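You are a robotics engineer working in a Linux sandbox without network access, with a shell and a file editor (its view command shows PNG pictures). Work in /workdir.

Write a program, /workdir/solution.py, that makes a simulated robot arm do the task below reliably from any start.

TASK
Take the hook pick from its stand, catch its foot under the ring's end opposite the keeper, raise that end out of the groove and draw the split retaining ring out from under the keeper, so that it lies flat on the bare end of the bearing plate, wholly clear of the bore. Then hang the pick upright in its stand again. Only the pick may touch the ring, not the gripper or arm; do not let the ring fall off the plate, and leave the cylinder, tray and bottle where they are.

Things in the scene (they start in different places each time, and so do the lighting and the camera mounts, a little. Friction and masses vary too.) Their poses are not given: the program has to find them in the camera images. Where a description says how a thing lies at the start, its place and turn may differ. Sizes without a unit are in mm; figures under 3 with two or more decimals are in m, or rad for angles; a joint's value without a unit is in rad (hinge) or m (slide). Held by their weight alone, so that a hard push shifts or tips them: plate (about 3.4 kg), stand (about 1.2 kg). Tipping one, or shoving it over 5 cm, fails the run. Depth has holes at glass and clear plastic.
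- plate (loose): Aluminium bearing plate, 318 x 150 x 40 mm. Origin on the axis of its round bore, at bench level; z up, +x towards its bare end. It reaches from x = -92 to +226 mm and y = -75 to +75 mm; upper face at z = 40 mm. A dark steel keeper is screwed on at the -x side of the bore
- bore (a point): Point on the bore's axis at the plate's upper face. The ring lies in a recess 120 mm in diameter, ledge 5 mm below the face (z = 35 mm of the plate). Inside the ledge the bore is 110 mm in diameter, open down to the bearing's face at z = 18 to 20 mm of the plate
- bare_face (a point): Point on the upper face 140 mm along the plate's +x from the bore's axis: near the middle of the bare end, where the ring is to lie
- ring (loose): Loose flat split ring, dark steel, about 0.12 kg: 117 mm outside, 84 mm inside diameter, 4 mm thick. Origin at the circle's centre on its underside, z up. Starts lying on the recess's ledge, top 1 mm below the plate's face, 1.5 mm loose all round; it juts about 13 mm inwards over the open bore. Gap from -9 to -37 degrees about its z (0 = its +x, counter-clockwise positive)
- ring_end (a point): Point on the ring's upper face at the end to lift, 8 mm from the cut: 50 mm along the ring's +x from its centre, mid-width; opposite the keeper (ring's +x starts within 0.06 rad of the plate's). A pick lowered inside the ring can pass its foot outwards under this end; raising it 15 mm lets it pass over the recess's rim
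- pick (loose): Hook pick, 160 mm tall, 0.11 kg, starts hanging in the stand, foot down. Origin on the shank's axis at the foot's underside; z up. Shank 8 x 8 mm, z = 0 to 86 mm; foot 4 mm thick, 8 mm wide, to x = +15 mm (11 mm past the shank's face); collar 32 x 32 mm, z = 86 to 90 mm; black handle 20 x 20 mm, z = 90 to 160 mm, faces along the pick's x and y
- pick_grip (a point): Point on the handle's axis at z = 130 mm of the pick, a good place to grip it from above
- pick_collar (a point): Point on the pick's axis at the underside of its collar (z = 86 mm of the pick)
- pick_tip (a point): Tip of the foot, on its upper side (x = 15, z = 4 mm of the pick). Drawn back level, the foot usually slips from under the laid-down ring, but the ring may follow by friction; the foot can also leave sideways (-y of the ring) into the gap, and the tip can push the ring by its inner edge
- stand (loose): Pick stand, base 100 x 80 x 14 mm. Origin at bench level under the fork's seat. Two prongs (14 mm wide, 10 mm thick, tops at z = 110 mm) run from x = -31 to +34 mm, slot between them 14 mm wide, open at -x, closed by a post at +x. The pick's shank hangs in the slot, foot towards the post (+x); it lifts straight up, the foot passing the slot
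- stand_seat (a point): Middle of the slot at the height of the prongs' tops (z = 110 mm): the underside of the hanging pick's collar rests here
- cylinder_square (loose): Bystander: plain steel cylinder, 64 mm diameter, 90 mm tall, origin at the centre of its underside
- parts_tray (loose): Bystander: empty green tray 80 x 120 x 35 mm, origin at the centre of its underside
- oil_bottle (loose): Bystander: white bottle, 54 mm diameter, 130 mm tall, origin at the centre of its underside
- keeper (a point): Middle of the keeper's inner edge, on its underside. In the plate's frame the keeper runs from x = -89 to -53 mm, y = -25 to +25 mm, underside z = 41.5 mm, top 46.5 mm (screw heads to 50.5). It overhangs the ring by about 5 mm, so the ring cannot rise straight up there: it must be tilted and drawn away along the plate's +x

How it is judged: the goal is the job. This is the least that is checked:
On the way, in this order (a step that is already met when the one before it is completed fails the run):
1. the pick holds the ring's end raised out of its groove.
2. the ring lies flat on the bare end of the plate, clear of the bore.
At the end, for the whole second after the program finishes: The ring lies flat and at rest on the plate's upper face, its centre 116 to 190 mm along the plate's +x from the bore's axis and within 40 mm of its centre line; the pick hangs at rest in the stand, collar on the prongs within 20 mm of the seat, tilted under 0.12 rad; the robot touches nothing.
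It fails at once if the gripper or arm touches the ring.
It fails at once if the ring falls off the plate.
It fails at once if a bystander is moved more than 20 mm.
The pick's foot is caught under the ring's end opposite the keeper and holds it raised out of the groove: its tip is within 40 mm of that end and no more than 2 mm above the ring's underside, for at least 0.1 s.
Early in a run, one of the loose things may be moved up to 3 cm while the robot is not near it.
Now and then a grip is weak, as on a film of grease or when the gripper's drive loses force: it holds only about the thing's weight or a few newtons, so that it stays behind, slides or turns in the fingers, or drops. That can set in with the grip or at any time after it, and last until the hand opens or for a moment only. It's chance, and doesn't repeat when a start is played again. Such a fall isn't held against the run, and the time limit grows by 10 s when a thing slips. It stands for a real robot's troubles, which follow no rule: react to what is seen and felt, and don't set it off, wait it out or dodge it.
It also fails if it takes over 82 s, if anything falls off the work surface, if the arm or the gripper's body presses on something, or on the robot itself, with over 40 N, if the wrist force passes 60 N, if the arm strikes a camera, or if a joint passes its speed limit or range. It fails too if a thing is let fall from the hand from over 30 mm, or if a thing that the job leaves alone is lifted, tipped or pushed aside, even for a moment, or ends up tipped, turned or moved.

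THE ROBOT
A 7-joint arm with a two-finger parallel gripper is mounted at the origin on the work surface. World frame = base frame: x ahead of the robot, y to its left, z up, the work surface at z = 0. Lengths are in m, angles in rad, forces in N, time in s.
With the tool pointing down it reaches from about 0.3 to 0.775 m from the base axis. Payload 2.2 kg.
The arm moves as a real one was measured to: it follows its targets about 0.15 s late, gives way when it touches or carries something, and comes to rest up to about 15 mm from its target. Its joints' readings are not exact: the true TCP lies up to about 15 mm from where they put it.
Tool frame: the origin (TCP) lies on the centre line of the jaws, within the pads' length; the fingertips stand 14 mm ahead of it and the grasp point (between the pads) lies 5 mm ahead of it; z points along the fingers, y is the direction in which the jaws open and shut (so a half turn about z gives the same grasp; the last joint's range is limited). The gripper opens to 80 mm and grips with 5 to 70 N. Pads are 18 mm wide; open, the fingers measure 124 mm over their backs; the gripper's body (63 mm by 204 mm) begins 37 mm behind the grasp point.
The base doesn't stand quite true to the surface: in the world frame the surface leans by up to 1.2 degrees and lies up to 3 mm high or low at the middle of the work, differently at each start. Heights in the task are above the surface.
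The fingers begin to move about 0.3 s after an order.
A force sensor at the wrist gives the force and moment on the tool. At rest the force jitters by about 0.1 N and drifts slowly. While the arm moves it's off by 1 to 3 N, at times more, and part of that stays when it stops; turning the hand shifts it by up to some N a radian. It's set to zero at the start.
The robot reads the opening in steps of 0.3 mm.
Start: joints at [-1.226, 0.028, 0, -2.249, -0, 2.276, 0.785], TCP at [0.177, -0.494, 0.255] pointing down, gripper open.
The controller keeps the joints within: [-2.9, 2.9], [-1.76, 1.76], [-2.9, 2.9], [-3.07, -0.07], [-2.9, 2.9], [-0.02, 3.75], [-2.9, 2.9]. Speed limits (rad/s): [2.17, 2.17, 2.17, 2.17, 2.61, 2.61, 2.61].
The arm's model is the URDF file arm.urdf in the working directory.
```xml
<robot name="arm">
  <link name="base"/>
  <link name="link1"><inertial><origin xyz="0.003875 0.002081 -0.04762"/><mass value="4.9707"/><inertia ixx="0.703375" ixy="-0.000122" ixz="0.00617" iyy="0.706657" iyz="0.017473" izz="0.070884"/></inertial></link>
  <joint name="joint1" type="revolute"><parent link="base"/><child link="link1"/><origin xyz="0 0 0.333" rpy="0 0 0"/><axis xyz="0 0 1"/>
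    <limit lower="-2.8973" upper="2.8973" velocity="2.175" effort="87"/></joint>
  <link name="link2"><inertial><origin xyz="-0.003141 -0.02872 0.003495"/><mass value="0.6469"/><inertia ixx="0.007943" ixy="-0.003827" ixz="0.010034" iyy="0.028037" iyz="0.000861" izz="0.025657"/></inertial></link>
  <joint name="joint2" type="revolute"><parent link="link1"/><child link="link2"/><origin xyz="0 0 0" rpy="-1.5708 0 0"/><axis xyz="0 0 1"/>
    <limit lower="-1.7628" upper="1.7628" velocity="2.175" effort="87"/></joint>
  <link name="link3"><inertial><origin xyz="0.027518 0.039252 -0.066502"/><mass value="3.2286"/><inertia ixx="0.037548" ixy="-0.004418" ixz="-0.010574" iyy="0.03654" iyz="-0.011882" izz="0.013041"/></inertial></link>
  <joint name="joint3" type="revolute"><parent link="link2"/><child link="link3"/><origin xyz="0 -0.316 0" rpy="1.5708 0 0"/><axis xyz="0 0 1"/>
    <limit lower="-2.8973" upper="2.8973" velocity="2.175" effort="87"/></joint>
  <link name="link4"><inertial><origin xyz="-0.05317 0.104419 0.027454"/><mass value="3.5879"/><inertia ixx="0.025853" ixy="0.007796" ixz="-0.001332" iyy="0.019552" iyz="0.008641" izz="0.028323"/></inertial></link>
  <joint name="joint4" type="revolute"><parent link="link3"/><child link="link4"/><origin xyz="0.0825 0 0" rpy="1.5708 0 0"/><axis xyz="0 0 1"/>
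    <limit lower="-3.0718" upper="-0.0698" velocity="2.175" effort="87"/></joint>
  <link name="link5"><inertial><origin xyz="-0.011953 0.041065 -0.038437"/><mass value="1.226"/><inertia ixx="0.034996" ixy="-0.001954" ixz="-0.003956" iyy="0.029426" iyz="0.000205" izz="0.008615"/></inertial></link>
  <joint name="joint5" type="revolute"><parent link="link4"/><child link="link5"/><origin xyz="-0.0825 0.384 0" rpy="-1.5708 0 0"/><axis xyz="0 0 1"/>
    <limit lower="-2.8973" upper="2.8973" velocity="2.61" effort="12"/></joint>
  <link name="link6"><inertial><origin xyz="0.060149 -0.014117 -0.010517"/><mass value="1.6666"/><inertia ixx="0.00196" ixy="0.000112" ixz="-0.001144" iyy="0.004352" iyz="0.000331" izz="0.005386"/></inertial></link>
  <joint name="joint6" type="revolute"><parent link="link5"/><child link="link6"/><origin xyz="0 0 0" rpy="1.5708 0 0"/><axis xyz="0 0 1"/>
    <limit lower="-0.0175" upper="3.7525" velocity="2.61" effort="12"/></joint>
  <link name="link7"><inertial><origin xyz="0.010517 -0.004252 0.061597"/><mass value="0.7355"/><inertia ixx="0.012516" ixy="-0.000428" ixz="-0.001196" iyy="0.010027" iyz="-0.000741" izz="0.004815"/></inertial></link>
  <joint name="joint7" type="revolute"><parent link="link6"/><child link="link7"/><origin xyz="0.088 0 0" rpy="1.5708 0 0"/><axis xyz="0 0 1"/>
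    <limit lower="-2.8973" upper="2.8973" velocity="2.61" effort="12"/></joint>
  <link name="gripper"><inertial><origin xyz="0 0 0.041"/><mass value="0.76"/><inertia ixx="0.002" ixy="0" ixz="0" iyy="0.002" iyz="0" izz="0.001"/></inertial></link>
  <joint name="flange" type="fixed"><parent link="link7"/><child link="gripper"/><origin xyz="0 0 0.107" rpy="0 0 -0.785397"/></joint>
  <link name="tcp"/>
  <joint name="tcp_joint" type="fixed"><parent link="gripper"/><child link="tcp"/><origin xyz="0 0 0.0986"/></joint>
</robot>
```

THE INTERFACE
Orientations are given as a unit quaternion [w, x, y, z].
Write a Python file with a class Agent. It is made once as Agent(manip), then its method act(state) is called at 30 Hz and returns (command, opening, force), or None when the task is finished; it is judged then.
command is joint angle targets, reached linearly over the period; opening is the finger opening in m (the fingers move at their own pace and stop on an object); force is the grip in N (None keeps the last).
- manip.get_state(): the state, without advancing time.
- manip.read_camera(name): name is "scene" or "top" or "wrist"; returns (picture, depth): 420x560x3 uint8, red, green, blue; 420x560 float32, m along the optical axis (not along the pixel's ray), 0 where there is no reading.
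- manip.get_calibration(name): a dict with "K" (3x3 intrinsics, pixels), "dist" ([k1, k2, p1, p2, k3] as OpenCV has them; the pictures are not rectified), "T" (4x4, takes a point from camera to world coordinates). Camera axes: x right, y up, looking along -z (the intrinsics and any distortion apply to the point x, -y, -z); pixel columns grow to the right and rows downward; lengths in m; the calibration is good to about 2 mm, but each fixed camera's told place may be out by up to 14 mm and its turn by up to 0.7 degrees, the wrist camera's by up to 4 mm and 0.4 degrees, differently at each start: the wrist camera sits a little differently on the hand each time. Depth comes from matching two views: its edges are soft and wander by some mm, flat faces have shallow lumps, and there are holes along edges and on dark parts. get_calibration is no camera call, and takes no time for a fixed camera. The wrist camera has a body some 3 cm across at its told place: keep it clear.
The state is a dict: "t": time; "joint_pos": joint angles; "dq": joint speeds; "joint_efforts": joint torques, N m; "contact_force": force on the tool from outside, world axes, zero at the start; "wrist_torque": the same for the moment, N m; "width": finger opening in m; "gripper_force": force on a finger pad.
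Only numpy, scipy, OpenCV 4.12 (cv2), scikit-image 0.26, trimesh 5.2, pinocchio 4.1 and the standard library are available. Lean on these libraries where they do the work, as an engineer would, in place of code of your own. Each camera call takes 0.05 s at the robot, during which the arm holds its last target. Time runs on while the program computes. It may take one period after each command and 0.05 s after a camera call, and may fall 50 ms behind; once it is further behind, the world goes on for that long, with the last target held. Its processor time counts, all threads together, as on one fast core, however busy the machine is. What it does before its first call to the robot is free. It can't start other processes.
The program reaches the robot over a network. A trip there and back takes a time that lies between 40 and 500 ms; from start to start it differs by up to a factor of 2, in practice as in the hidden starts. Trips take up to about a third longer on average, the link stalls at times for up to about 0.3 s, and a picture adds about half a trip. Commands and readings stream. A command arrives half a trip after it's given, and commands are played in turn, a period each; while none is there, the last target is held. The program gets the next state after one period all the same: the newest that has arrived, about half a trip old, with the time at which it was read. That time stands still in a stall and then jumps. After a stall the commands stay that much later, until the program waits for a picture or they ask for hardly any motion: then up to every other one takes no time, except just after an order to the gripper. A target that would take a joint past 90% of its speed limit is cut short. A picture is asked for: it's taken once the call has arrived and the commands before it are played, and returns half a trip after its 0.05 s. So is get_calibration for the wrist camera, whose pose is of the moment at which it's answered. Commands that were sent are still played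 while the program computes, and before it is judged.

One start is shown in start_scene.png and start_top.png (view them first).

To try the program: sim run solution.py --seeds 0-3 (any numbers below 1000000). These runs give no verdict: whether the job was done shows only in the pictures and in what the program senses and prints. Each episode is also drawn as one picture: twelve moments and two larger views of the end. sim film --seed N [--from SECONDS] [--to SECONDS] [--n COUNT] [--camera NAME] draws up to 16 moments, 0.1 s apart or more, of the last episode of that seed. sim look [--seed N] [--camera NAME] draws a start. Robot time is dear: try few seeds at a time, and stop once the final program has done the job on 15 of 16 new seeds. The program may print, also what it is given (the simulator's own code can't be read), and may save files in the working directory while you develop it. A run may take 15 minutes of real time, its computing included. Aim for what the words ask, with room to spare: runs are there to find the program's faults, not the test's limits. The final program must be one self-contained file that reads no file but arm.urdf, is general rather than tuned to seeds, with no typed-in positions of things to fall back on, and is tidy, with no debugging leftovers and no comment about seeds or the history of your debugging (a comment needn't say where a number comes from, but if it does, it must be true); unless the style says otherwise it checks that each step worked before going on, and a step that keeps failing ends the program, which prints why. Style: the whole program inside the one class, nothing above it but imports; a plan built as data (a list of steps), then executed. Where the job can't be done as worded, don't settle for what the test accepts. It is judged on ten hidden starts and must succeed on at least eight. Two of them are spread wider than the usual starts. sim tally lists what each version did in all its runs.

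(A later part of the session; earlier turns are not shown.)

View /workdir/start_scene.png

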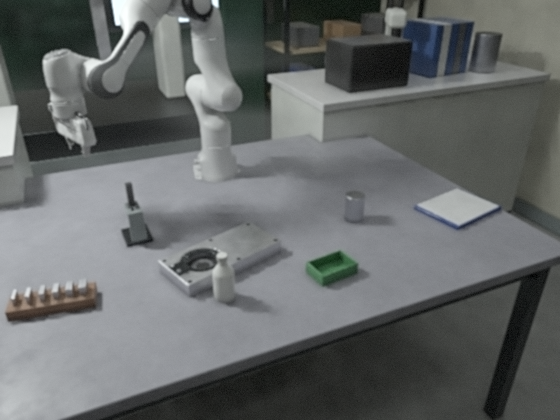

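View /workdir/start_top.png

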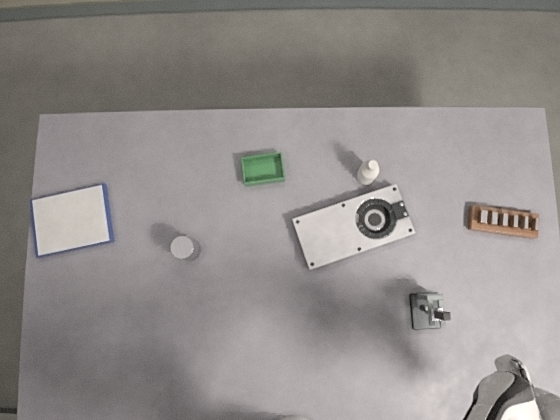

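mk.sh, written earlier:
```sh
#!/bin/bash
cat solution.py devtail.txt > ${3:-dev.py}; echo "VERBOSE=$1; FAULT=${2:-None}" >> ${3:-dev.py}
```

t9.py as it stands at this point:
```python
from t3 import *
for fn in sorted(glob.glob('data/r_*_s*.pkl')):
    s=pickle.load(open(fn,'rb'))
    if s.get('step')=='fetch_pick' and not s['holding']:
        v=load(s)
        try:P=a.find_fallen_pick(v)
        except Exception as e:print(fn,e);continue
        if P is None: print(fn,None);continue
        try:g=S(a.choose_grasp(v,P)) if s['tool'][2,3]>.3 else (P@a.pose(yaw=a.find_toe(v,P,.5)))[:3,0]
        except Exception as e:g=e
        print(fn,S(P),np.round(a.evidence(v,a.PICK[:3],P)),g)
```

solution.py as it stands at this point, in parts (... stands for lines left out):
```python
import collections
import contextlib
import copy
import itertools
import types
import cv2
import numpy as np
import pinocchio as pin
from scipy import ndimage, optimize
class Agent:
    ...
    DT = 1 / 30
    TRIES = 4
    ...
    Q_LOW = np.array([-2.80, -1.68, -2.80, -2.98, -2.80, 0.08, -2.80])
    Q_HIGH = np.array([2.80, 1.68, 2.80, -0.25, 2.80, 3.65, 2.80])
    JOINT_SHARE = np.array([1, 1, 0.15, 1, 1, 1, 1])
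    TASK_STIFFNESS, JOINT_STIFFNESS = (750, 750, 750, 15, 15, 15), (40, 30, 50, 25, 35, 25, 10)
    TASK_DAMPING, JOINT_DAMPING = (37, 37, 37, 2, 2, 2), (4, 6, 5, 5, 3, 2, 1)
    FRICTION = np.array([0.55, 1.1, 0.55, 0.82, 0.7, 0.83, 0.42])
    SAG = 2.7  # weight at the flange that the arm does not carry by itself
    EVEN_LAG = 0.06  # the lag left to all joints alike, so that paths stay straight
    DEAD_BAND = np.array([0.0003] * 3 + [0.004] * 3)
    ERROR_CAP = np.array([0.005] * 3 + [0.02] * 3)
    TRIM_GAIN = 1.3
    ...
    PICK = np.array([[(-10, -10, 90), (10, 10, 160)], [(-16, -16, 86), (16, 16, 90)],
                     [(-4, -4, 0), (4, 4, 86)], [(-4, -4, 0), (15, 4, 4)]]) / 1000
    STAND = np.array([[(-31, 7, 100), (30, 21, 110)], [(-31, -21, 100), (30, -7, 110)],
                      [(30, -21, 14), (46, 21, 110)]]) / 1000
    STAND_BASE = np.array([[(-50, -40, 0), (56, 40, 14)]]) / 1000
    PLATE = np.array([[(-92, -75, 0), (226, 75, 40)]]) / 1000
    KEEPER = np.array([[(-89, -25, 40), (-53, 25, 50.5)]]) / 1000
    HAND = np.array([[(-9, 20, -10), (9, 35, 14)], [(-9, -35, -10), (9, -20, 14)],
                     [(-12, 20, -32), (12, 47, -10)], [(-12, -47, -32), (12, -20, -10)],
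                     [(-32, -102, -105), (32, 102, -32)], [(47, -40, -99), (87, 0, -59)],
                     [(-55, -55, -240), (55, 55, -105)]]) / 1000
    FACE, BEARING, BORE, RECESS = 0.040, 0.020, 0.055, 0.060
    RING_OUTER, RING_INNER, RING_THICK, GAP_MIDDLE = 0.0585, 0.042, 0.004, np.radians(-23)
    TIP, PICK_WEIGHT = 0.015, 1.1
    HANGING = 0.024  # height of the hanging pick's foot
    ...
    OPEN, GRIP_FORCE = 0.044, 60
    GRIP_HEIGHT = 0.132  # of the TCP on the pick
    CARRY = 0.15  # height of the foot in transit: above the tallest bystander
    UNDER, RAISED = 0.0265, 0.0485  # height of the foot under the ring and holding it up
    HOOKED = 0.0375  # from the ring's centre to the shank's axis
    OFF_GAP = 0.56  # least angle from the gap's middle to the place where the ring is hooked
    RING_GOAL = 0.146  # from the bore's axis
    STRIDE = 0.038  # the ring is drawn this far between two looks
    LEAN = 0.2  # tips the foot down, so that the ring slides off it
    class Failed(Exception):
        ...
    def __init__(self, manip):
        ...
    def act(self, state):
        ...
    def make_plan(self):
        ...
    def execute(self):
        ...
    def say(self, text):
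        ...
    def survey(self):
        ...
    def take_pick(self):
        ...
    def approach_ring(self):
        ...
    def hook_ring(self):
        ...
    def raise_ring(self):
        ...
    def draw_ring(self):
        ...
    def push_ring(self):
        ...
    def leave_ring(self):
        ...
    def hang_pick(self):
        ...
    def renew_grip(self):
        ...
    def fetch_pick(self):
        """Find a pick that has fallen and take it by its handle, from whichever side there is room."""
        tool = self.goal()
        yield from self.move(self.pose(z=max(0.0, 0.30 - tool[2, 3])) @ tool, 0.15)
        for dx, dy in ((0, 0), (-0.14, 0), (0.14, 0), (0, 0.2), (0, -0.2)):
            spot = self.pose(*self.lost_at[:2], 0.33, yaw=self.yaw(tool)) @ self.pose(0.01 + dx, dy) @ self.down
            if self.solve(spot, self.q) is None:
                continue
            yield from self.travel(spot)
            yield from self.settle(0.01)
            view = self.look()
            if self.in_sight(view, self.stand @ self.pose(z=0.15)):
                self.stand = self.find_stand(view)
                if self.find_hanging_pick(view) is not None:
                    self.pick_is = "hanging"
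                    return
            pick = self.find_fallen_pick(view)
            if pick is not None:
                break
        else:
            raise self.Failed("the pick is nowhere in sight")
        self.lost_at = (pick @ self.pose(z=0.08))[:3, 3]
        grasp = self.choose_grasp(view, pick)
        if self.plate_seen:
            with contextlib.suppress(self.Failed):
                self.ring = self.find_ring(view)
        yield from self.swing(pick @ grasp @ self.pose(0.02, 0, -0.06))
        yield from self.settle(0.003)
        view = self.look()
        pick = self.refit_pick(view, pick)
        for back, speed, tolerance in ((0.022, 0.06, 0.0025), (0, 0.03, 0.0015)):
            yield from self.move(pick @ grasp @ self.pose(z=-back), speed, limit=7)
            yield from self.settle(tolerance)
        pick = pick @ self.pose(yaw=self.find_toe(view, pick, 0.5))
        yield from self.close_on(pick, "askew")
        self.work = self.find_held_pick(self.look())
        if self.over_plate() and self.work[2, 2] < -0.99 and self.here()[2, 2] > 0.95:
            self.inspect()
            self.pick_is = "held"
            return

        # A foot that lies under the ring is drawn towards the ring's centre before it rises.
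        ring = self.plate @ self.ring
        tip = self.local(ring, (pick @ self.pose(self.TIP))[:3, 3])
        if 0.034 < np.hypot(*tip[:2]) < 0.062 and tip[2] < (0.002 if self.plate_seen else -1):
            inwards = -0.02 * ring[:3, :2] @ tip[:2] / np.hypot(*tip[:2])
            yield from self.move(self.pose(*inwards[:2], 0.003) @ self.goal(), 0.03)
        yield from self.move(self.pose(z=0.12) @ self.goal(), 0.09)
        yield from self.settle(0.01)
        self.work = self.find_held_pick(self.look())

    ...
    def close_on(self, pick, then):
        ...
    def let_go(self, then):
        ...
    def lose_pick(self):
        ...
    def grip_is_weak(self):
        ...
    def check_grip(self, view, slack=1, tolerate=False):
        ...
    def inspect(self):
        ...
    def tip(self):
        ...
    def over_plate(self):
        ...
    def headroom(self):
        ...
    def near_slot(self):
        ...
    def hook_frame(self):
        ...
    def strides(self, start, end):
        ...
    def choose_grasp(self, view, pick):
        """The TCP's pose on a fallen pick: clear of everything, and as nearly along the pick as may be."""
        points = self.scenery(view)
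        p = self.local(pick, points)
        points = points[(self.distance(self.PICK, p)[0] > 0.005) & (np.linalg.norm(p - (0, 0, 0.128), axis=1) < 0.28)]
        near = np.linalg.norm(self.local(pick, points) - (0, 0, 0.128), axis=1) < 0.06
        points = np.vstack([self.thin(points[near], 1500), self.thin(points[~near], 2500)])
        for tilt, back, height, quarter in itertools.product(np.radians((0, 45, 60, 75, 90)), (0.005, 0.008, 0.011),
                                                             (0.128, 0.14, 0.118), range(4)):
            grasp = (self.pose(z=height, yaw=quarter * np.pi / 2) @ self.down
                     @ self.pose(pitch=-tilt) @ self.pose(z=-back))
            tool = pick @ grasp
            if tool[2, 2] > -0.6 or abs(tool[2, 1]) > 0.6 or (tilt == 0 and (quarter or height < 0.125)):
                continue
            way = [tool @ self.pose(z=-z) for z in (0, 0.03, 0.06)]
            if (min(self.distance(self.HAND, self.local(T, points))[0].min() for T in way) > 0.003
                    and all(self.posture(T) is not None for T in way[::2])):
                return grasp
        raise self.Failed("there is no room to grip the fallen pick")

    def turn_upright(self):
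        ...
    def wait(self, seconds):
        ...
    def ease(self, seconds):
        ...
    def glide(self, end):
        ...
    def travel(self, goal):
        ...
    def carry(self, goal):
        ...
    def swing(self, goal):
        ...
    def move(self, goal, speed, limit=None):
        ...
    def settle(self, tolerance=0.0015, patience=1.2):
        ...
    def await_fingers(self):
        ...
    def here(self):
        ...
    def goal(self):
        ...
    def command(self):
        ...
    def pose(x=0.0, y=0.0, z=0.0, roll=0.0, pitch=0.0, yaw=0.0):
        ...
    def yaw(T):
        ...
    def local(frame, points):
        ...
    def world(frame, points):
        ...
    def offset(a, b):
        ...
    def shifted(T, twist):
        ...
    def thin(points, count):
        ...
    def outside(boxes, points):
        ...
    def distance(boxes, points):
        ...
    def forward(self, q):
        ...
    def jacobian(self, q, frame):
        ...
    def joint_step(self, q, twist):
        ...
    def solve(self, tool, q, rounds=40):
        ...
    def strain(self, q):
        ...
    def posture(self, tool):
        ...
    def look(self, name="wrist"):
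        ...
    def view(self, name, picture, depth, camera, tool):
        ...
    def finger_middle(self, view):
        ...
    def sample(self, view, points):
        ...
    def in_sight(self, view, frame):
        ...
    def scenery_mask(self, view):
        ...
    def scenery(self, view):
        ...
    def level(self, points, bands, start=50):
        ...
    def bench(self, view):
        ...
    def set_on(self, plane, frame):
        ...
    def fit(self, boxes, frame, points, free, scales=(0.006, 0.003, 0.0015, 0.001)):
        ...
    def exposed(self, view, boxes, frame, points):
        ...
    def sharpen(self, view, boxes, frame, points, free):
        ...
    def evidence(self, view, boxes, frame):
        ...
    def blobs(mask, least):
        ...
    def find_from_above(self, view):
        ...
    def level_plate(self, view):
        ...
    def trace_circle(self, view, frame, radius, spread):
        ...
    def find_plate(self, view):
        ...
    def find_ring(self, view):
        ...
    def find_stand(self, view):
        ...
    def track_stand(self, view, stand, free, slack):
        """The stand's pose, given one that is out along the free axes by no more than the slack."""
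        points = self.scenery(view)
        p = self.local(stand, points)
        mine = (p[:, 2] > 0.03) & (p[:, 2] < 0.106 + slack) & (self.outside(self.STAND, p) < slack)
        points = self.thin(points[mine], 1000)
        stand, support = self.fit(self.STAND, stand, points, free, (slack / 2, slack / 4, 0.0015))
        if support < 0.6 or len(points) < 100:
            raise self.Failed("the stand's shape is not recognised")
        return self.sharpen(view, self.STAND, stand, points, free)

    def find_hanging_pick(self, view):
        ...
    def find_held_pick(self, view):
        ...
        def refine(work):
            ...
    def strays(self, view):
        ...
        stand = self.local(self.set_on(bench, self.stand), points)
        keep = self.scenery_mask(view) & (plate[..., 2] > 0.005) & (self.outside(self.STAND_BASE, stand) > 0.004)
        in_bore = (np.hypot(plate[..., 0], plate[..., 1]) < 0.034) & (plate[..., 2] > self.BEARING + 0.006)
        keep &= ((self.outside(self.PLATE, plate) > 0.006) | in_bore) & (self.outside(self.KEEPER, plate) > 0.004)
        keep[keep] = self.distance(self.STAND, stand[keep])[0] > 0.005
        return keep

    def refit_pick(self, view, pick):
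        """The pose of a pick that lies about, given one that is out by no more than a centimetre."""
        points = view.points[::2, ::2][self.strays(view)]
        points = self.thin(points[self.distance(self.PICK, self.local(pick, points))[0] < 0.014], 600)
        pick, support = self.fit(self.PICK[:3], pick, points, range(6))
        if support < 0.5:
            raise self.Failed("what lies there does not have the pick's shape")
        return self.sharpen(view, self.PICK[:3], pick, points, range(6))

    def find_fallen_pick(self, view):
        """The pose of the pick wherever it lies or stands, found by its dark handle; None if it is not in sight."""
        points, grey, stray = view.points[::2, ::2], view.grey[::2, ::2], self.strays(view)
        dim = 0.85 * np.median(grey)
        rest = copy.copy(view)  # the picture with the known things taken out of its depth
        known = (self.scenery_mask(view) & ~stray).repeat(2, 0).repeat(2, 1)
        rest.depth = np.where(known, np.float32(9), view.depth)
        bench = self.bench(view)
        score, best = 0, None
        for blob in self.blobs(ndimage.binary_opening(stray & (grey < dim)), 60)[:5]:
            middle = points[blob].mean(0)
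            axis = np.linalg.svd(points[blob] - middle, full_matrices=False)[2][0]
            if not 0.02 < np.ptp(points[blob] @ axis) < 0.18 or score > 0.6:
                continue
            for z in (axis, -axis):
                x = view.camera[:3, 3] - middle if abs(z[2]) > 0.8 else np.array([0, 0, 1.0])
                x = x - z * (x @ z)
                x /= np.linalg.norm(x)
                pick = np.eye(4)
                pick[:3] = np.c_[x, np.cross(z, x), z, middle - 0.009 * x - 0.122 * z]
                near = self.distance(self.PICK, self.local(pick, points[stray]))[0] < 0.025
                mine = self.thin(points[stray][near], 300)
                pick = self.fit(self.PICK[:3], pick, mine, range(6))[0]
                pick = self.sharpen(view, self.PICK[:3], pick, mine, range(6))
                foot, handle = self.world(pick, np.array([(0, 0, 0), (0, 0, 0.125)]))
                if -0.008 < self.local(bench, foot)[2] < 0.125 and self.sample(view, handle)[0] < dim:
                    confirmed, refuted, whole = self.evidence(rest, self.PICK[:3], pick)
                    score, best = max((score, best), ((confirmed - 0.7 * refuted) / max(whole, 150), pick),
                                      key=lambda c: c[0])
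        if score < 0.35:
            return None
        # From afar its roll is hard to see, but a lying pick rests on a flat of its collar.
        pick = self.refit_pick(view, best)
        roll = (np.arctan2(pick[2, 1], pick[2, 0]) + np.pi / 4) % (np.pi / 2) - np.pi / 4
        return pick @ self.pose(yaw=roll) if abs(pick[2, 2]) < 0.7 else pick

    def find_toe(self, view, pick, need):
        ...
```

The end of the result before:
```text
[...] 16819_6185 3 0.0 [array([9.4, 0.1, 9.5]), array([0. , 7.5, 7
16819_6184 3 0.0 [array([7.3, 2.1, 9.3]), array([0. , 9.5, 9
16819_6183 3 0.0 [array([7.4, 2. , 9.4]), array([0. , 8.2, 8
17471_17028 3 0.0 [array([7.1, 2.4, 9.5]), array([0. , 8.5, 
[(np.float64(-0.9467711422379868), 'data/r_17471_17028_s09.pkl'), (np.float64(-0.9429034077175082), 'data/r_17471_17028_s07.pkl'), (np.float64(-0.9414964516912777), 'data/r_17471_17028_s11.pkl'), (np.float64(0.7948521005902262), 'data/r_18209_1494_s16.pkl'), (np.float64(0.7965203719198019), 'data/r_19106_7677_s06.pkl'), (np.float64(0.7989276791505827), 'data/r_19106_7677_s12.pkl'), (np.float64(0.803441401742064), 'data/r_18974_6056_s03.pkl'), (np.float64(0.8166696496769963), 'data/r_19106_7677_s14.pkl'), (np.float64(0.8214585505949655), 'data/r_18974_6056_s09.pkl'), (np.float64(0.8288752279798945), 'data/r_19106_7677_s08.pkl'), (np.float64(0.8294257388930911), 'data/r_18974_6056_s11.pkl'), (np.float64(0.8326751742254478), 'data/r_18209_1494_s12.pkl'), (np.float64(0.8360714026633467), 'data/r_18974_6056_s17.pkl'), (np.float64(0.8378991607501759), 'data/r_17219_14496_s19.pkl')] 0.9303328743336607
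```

```bash
cd /workdir; python3 - <<'E'
s=open('solution.py').read()
def rep(a,b):
    global s
    assert s.count(a)==1,(s.count(a),a)
    s=s.replace(a,b)
rep('''        rest = copy.copy(view)  # the picture with the known things taken out of its depth
        known = (self.scenery_mask(view) & ~stray).repeat(2, 0).repeat(2, 1)
        rest.depth = np.where(known, np.float32(9), view.depth)
        bench = self.bench(view)
''','''        rest, bench = self.only_strays(view), self.bench(view)
''')
rep('''    def refit_pick''','''    def only_strays(self, view):
        """The picture with the known things taken out of its depth."""
        known = (self.scenery_mask(view) & ~self.strays(view)).repeat(2, 0).repeat(2, 1)
        rest = copy.copy(view)
        rest.depth = np.where(known, np.float32(9), view.depth)
        return rest

    def refit_pick''')
rep("self.find_toe(view, pick, 0.5)","self.find_toe(self.only_strays(view), pick, 0.5)")
rep('''        points = self.scenery(view)
        p = self.local(pick, points)
        points = points[(self.distance(self.PICK, p)[0] > 0.005)''','''        smooth = cv2.morphologyEx(view.depth, cv2.MORPH_GRADIENT, np.ones((3, 3))) < 0.008  # not smeared by an edge
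        points = view.points[::2, ::2][self.scenery_mask(view) & smooth[::2, ::2]]
        p = self.local(pick, points)
        points = points[(self.distance(self.PICK, p)[0] > 0.008)''')
open('solution.py','w').write(s)
E
sed -i 's/a.find_toe(v,P,.5)/a.find_toe(a.only_strays(v),P,.5)/' t9.py; python3 t9.py
./mk.sh 1 "('draw_ring',3.0,0.024,0.6)" d3.py; ./mk.sh 1 "('hang_pick',1.0,0.024,0.4)" d1.py;./mk.sh 1 "('take_pick',8.0,'soft',99)" d2.py
(sim run d3.py --seeds 22; sim run d1.py --seeds 23; sim run d2.py --seeds 24) | cut -c1-150
```

```text
data/r_16993_12300_s04.pkl 450.9 40.2 49.7 -0.0 -85.8 86.7 [291.  63. 360.] 3.5 0.0 121.5 180.0 45.0 0.0
data/r_16993_12300_s05.pkl 442.5 40.0 43.6 -0.0 -85.0 87.1 [290.   3. 297.] [0.0044 0.0863 0.9963]
data/r_17978_30853_s15.pkl 503.0 337.9 15.6 -0.0 -82.4 -21.3 [304.  71. 399.] there is no room to grip the fallen pick
data/r_17978_30853_s16.pkl 503.0 337.3 15.2 0.0 -82.7 -21.2 [325.  56. 384.] there is no room to grip the fallen pick
data/r_17978_30853_s17.pkl 503.2 337.2 15.1 -0.0 -82.7 -21.0 [309.  67. 384.] there is no room to grip the fallen pick
data/r_17978_30853_s18.pkl 503.0 337.1 15.1 -0.0 -82.5 -21.3 [328.  53. 384.] there is no room to grip the fallen pick
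data/r_18209_1494_s08.pkl 633.3 -59.6 33.3 0.0 -68.4 83.2 [246.  76. 344.] 3.5 0.0 131.5 180.0 45.0 0.0
data/r_18209_1494_s09.pkl None
data/r_18209_1494_s10.pkl 632.0 -59.2 30.2 0.0 -67.9 82.5 [263.  66. 337.] 3.5 0.0 131.5 180.0 45.0 0.0
data/r_18209_1494_s11.pkl 628.9 -58.9 27.4 0.0 -67.8 82.5 [330.  15. 349.] [-0.0494 -0.3739 -0.9262]
data/r_18456_3841_s04.pkl 539.2 229.6 11.5 -0.0 -73.5 73.3 [290.  57. 349.] 3.5 0.0 131.5 180.0 45.0 0.0
data/r_18456_3841_s05.pkl 533.7 232.4 8.4 -0.0 -73.2 73.9 [304.  13. 320.] [0.0803 0.2777 0.9573]
data/r_19106_7677_s03.pkl 513.8 233.9 32.7 -1.0 -0.5 8.9 [154.  10. 180.] 0.0 0.0 133.0 180.0 -0.0 0.0
data/r_19297_9548_s10.pkl 496.7 -108.6 45.5 0.1 -1.0 107.0 [159.  48. 218.] 3.5 0.0 131.5 180.0 45.0 0.0
data/r_19297_9548_s11.pkl None
data/r_19297_9548_s12.pkl None
seed 22: ran (45.68 s, 0.77 s of it while the program computed)
  peaks (forces smoothed over 0.04 s; joint_speed as a share of its limit): {'wrist_N': 8.76, 'joint_speed': 0.55}
  printed:
    tag 19632_10924
      0.0 s  survey
      0.3 s  take_pick
            [1] stand 392.5 -407.3 8.2 -1.7 -0.6 -22.6 | pick -4.4 -1.7 23.7 0.0 -0.0 3.0 | ring 0.0 0.0 35.0 0.0 -0.0 0.0
            [2] stand 391.4 -405.1 8.4 -1.7 -0.6 -21.8 | pick -2.9 -1.5 23.6 -0.0 -0.0 2.3 | ring 0.0 0.0 35.0 0.0 -0.0 0.0
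     10.1 s  approach_ring
            [4] seated ring -0.0 -0.0 35.0 -0.0 0.2 3.0 | foot 2.7 9.3 89.3 0.0 -1.5 8.1 | work -1.1 0.2 132.8 -180.0 -0.4 0.0
            [5] seated ring -0.0 -0.0 35.0 -0.0 0.0 3.0 | foot 14.8 3.7 51.8 -0.0 0.0 12.1 | work -1.1 0.1 132.8 -180.0 -0.4 0.0
     15.1 s  hook_ring
            [6] hooked ring -0.0 -0.0 34.9 -0.0 0.0 2.0 | foot 36.8 7.8 27.2 0.1 -0.2 12.4 | work -0.8 0.2 132.8 -180.0 -0.3 0.0
     17.7 s  raise_ring
            [7] hooked ring 1.2 -0.1 45.0 1.5 -9.9 2.7 | foot 36.0 6.9 48.3 -0.1 -0.0 11.4 | work -0.8 0.2 132.8 -180.0 -0.3 0.0
     19.3 s  draw_ring
            [8] hooked ring 37.7 1.3 42.8 1.2 -13.0 -2.2 | foot 73.0 5.3 48.0 0.1 0.1 11.4 | work -1.0 0.1 132.7 -180.0 -0.4 0.0
            [9] hooked ring 73.5 1.6 44.9 1.5 -9.1 -5.2 | foot 109.6 3.6 47.7 0.2 0.1 11.4 | work -1.2 0.1 132.7 -180.0 -0.5 0.0
       FAULT ('draw_ring', 3.0, 0.024, 0.6) 22.575
     23.2 s  draw_ring failed: the pick has slid 7 mm and turned 0.02 rad in the fingers
     23.4 s  renew_grip
            [13] hooked ring 75.6 1.6 41.6 0.5 -3.2 -6.0 | foot 109.9 0.1 40.1 -0.0 0.5 11.3 | work -3.7 0.3 129.8 180.0 -0.5 0.0
     26.4 s  draw_ring
            [14] hooked ring 111.0 1.1 46.4 0.9 -7.2 -4.1 | foot 146.4 0.7 47.6 0.2 -0.1 11.6 | work -3.5 0.4 129.9 180.0 -0.4 0.0
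            [15] hooked ring 151.2 -0.5 44.8 0.4 -5.1 -3.0 | foot 185.8 -0.1 46.2 0.2 11.5 11.6 | work -3.4 0.3 129.9 180.0 -0.4 0.0
     30.1 s  leave_ring
            [16] hooked ring 151.2 -0.5 44.8 0.4 -5.2 -3.0 | foot 185.8 -0.1 46.2 0.3 11.5 11.6 | work -3.5 0.3 129.9 180.0 -0.4 0.0
            [17] placed ring 152.5 -0.1 39.8 0.0 0.0 -5.0 | foot 161.6 -5.4 45.0 -0.2 11.4 11.6 | work -3.2 0.3 129.9 180.0 -0.3 0.0
            [18] placed ring 149.2 0.7 39.9 -0.0 0.0 -5.0 | foot 152.1 -2.0 78.6 -0.2 -0.1 11.7 | work -3.2 0.4 129.9 180.0 -0.3 0.0
     33.3 s  hang_pick
            [23] stand 391.4 -405.0 8.0 -1.7 -0.6 -22.2 | pick 0.4 -0.6 23.9 0.0 0.0 0.5 | ring 149.2 0.7 39.9 -0.0 0.0 -5.0
     44.2 s  done
seed 22 drawn, picture: /workdir/pics/film_30_22.png
1 run
seed 23: ran (34.23 s, 1.57 s of it while the program computed)
  peaks (forces smoothed over 0.04 s; joint_speed as a share of its limit): {'wrist_N': 3.31, 'joint_speed': 0.4}
  printed:
    tag 19781_12597
      0.0 s  survey
      0.2 s  take_pick
            [1] stand 456.0 -393.1 17.3 -2.2 -0.7 -6.5 | pick -1.8 -0.2 23.4 -0.0 -0.0 0.7 | ring 0.0 0.0 35.0 0.0 -0.0 0.0
            [2] stand 456.5 -390.8 17.1 -2.1 -0.8 -6.9 | pick -1.4 -0.4 23.6 -0.0 0.0 2.0 | ring 0.0 0.0 35.0 0.0 -0.0 0.0
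      8.5 s  approach_ring
            [4] seated ring -0.0 0.0 35.0 0.0 0.0 0.0 | foot -2.8 6.3 84.2 1.8 -1.7 8.5 | work -0.6 0.5 133.3 -180.0 -0.2 -0.0
            [5] seated ring -0.0 -0.0 34.9 -0.1 0.0 -0.0 | foot 15.8 0.7 53.4 -0.2 0.0 9.2 | work -0.5 0.6 133.3 -180.0 -0.2 -0.0
     12.8 s  hook_ring
            [6] hooked ring 0.0 -0.0 35.0 -0.0 -0.0 0.0 | foot 38.7 6.2 27.8 -0.2 -0.1 9.4 | work -0.4 0.6 133.3 -180.0 -0.1 -0.0
     15.8 s  raise_ring
            [7] hooked ring 2.5 1.4 45.4 1.4 -10.2 -2.2 | foot 37.5 5.4 48.4 -0.2 0.0 9.3 | work -0.4 0.6 133.3 -180.0 -0.2 -0.0
     17.0 s  draw_ring
            [8] hooked ring 38.2 2.7 42.9 1.8 -12.9 -5.3 | foot 73.3 4.4 47.8 -0.2 -0.0 9.3 | work -0.6 0.6 133.3 -180.0 -0.3 -0.0
            [9] hooked ring 75.8 1.9 45.3 1.3 -9.2 -7.1 | foot 111.1 2.8 47.7 -0.2 -0.0 9.4 | work -0.7 0.7 133.3 -180.0 -0.3 -0.0
            [10] hooked ring 112.0 0.0 46.5 1.0 -7.3 -7.1 | foot 147.7 1.0 47.5 -0.2 -0.1 9.4 | work -0.7 0.8 133.3 -180.0 -0.3 -0.0
            [11] hooked ring 153.3 -1.5 44.7 0.3 -4.7 -6.0 | foot 184.8 -1.4 45.7 -0.2 11.4 9.2 | work -0.7 0.9 133.3 -180.0 -0.3 -0.0
     22.7 s  leave_ring
            [12] hooked ring 153.3 -1.5 44.7 0.5 -4.7 -6.0 | foot 184.8 -1.4 45.8 -0.1 11.3 9.3 | work -0.7 0.9 133.2 -180.0 -0.3 -0.0
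            [13] placed ring 153.1 -1.7 39.9 -0.1 0.0 -8.0 | foot 160.9 -6.5 45.0 -0.2 11.5 9.1 | work -0.9 0.9 133.2 -180.0 -0.4 -0.0
            [14] placed ring 150.5 -2.3 39.9 -0.0 -0.0 -9.0 | foot 154.0 -0.6 76.7 -0.1 -0.4 9.7 | work -0.7 0.9 133.2 -180.0 -0.3 -0.0
     25.5 s  hang_pick
       FAULT ('hang_pick', 1.0, 0.024, 0.4) 26.575
     27.6 s  hang_pick failed: the pick has left the fingers
     28.1 s  fetch_pick
            [15] stand 457.2 -394.6 18.4 -2.1 -0.8 -6.5 | pick None | ring 150.5 -2.3 39.9 -0.0 -0.0 -9.0
     29.6 s  fetch_pick failed: there is no room to grip the fallen pick
     30.0 s  fetch_pick
            [16] stand 457.5 -395.6 18.9 -2.1 -0.9 -6.9 | pick None | ring 150.5 -2.3 39.9 -0.0 -0.0 -9.0
     30.9 s  fetch_pick failed: there is no room to grip the fallen pick
     31.3 s  fetch_pick
            [17] stand 458.1 -395.7 19.5 -2.1 -1.0 -6.7 | pick None | ring 150.5 -2.3 39.9 -0.0 -0.0 -9.0
     31.8 s  fetch_pick failed: there is no room to grip the fallen pick
     32.1 s  fetch_pick
            [18] stand 458.3 -394.8 18.8 -2.1 -0.9 -6.9 | pick None | ring 150.5 -2.3 39.9 -0.0 -0.0 -9.0
     32.6 s  fetch_pick failed: there is no room to grip the fallen pick
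     32.6 s  giving up: this step keeps failing
seed 23 drawn, picture: /workdir/pics/film_31_23.png
1 run
seed 24: ran (50.01 s, 0.77 s of it while the program computed)
  peaks (forces smoothed over 0.04 s; joint_speed as a share of its limit): {'wrist_N': 3.59, 'joint_speed': 0.46}
  printed:
    tag 19904_14120
      0.0 s  survey
      0.2 s  take_pick
            [1] stand 465.2 -422.9 -2.3 -0.3 -1.1 -4.2 | pick -6.7 -0.9 24.1 0.0 0.0 -1.1 | ring 0.0 0.0 35.0 0.0 -0.0 0.0
            [2] stand 463.8 -421.7 -2.7 -0.3 -1.1 -4.0 | pick -5.8 -0.7 24.2 0.0 0.0 -0.7 | ring 0.0 0.0 35.0 0.0 -0.0 0.0
       FAULT ('take_pick', 8.0, 'soft', 99) 8.2417
      8.8 s  take_pick failed: the grip has lost its force
      8.9 s  leave_ring
      8.9 s  hang_pick
            [8] stand 463.5 -421.9 -3.2 -0.3 -1.1 -3.3 | pick -0.2 0.0 24.3 0.0 0.0 -0.3 | ring 0.0 0.0 35.0 0.0 -0.0 0.0
     15.7 s  take_pick
            [9] stand 463.8 -422.1 -2.7 -0.3 -1.1 -3.2 | pick -0.4 0.2 24.2 -0.0 -0.0 0.2 | ring 0.0 0.0 35.0 0.0 -0.0 0.0
     20.4 s  approach_ring
            [11] seated ring -0.0 -0.0 35.2 -0.1 0.1 -2.0 | foot 22.3 11.5 95.3 1.3 -0.2 9.4 | work -1.5 0.3 131.9 -180.0 -0.5 -0.0
            [12] seated ring -0.0 -0.0 35.0 -0.0 0.0 -2.0 | foot 14.9 2.9 53.0 0.1 -0.1 7.6 | work -1.2 0.3 131.9 -180.0 -0.4 -0.0
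     25.3 s  hook_ring
            [13] hooked ring -0.0 0.0 35.0 0.0 0.0 -2.0 | foot 36.6 4.0 27.9 0.0 0.0 7.4 | work -1.2 0.4 131.9 -180.0 -0.4 -0.0
     27.7 s  raise_ring
            [14] hooked ring 2.3 0.7 45.4 0.8 -10.3 -1.1 | foot 37.0 4.1 49.6 -0.1 -0.1 7.4 | work -1.1 0.4 131.9 -180.0 -0.3 -0.0
     29.4 s  draw_ring
            [15] hooked ring 37.1 1.4 42.7 2.4 -12.3 -8.3 | foot 72.5 3.4 48.2 0.1 -0.2 7.3 | work -0.8 0.4 132.0 -180.0 -0.2 -0.0
            [16] hooked ring 71.9 0.0 44.9 1.3 -8.9 -7.1 | foot 108.0 1.8 48.1 0.1 0.2 7.3 | work -1.2 0.4 131.8 -180.0 -0.4 -0.0
            [17] hooked ring 108.1 -0.6 45.9 1.2 -6.8 -8.1 | foot 143.9 0.5 47.8 0.1 0.4 7.4 | work -1.8 0.5 131.7 -180.0 -0.6 -0.0
            [18] hooked ring 152.2 -2.4 44.9 0.8 -5.0 -8.0 | foot 185.3 -1.0 47.0 -0.1 11.6 7.4 | work -2.2 0.6 131.6 -180.0 -0.8 -0.0
     35.4 s  leave_ring
            [19] hooked ring 152.4 -2.4 45.0 0.7 -5.0 -7.0 | foot 185.2 -1.1 47.1 -0.0 11.6 7.4 | work -2.2 0.6 131.6 -180.0 -0.8 -0.0
            [20] placed ring 152.3 -1.9 40.0 0.1 0.0 -9.0 | foot 159.8 -4.8 45.2 -0.2 11.7 7.3 | work -2.7 0.5 131.5 -180.0 -1.0 -0.0
            [21] placed ring 149.6 -0.6 40.0 0.1 0.0 -9.0 | foot 152.8 -2.8 78.3 -0.3 -0.2 7.7 | work -2.7 0.5 131.6 -180.0 -1.0 -0.0
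     38.4 s  hang_pick
            [26] stand 463.6 -421.7 -3.2 -0.3 -1.1 -3.7 | pick -0.8 0.1 24.2 0.0 -0.0 0.2 | ring 149.6 -0.6 40.0 0.1 0.0 -9.0
     48.6 s  done
seed 24 drawn, picture: /workdir/pics/film_32_24.png
1 run
```

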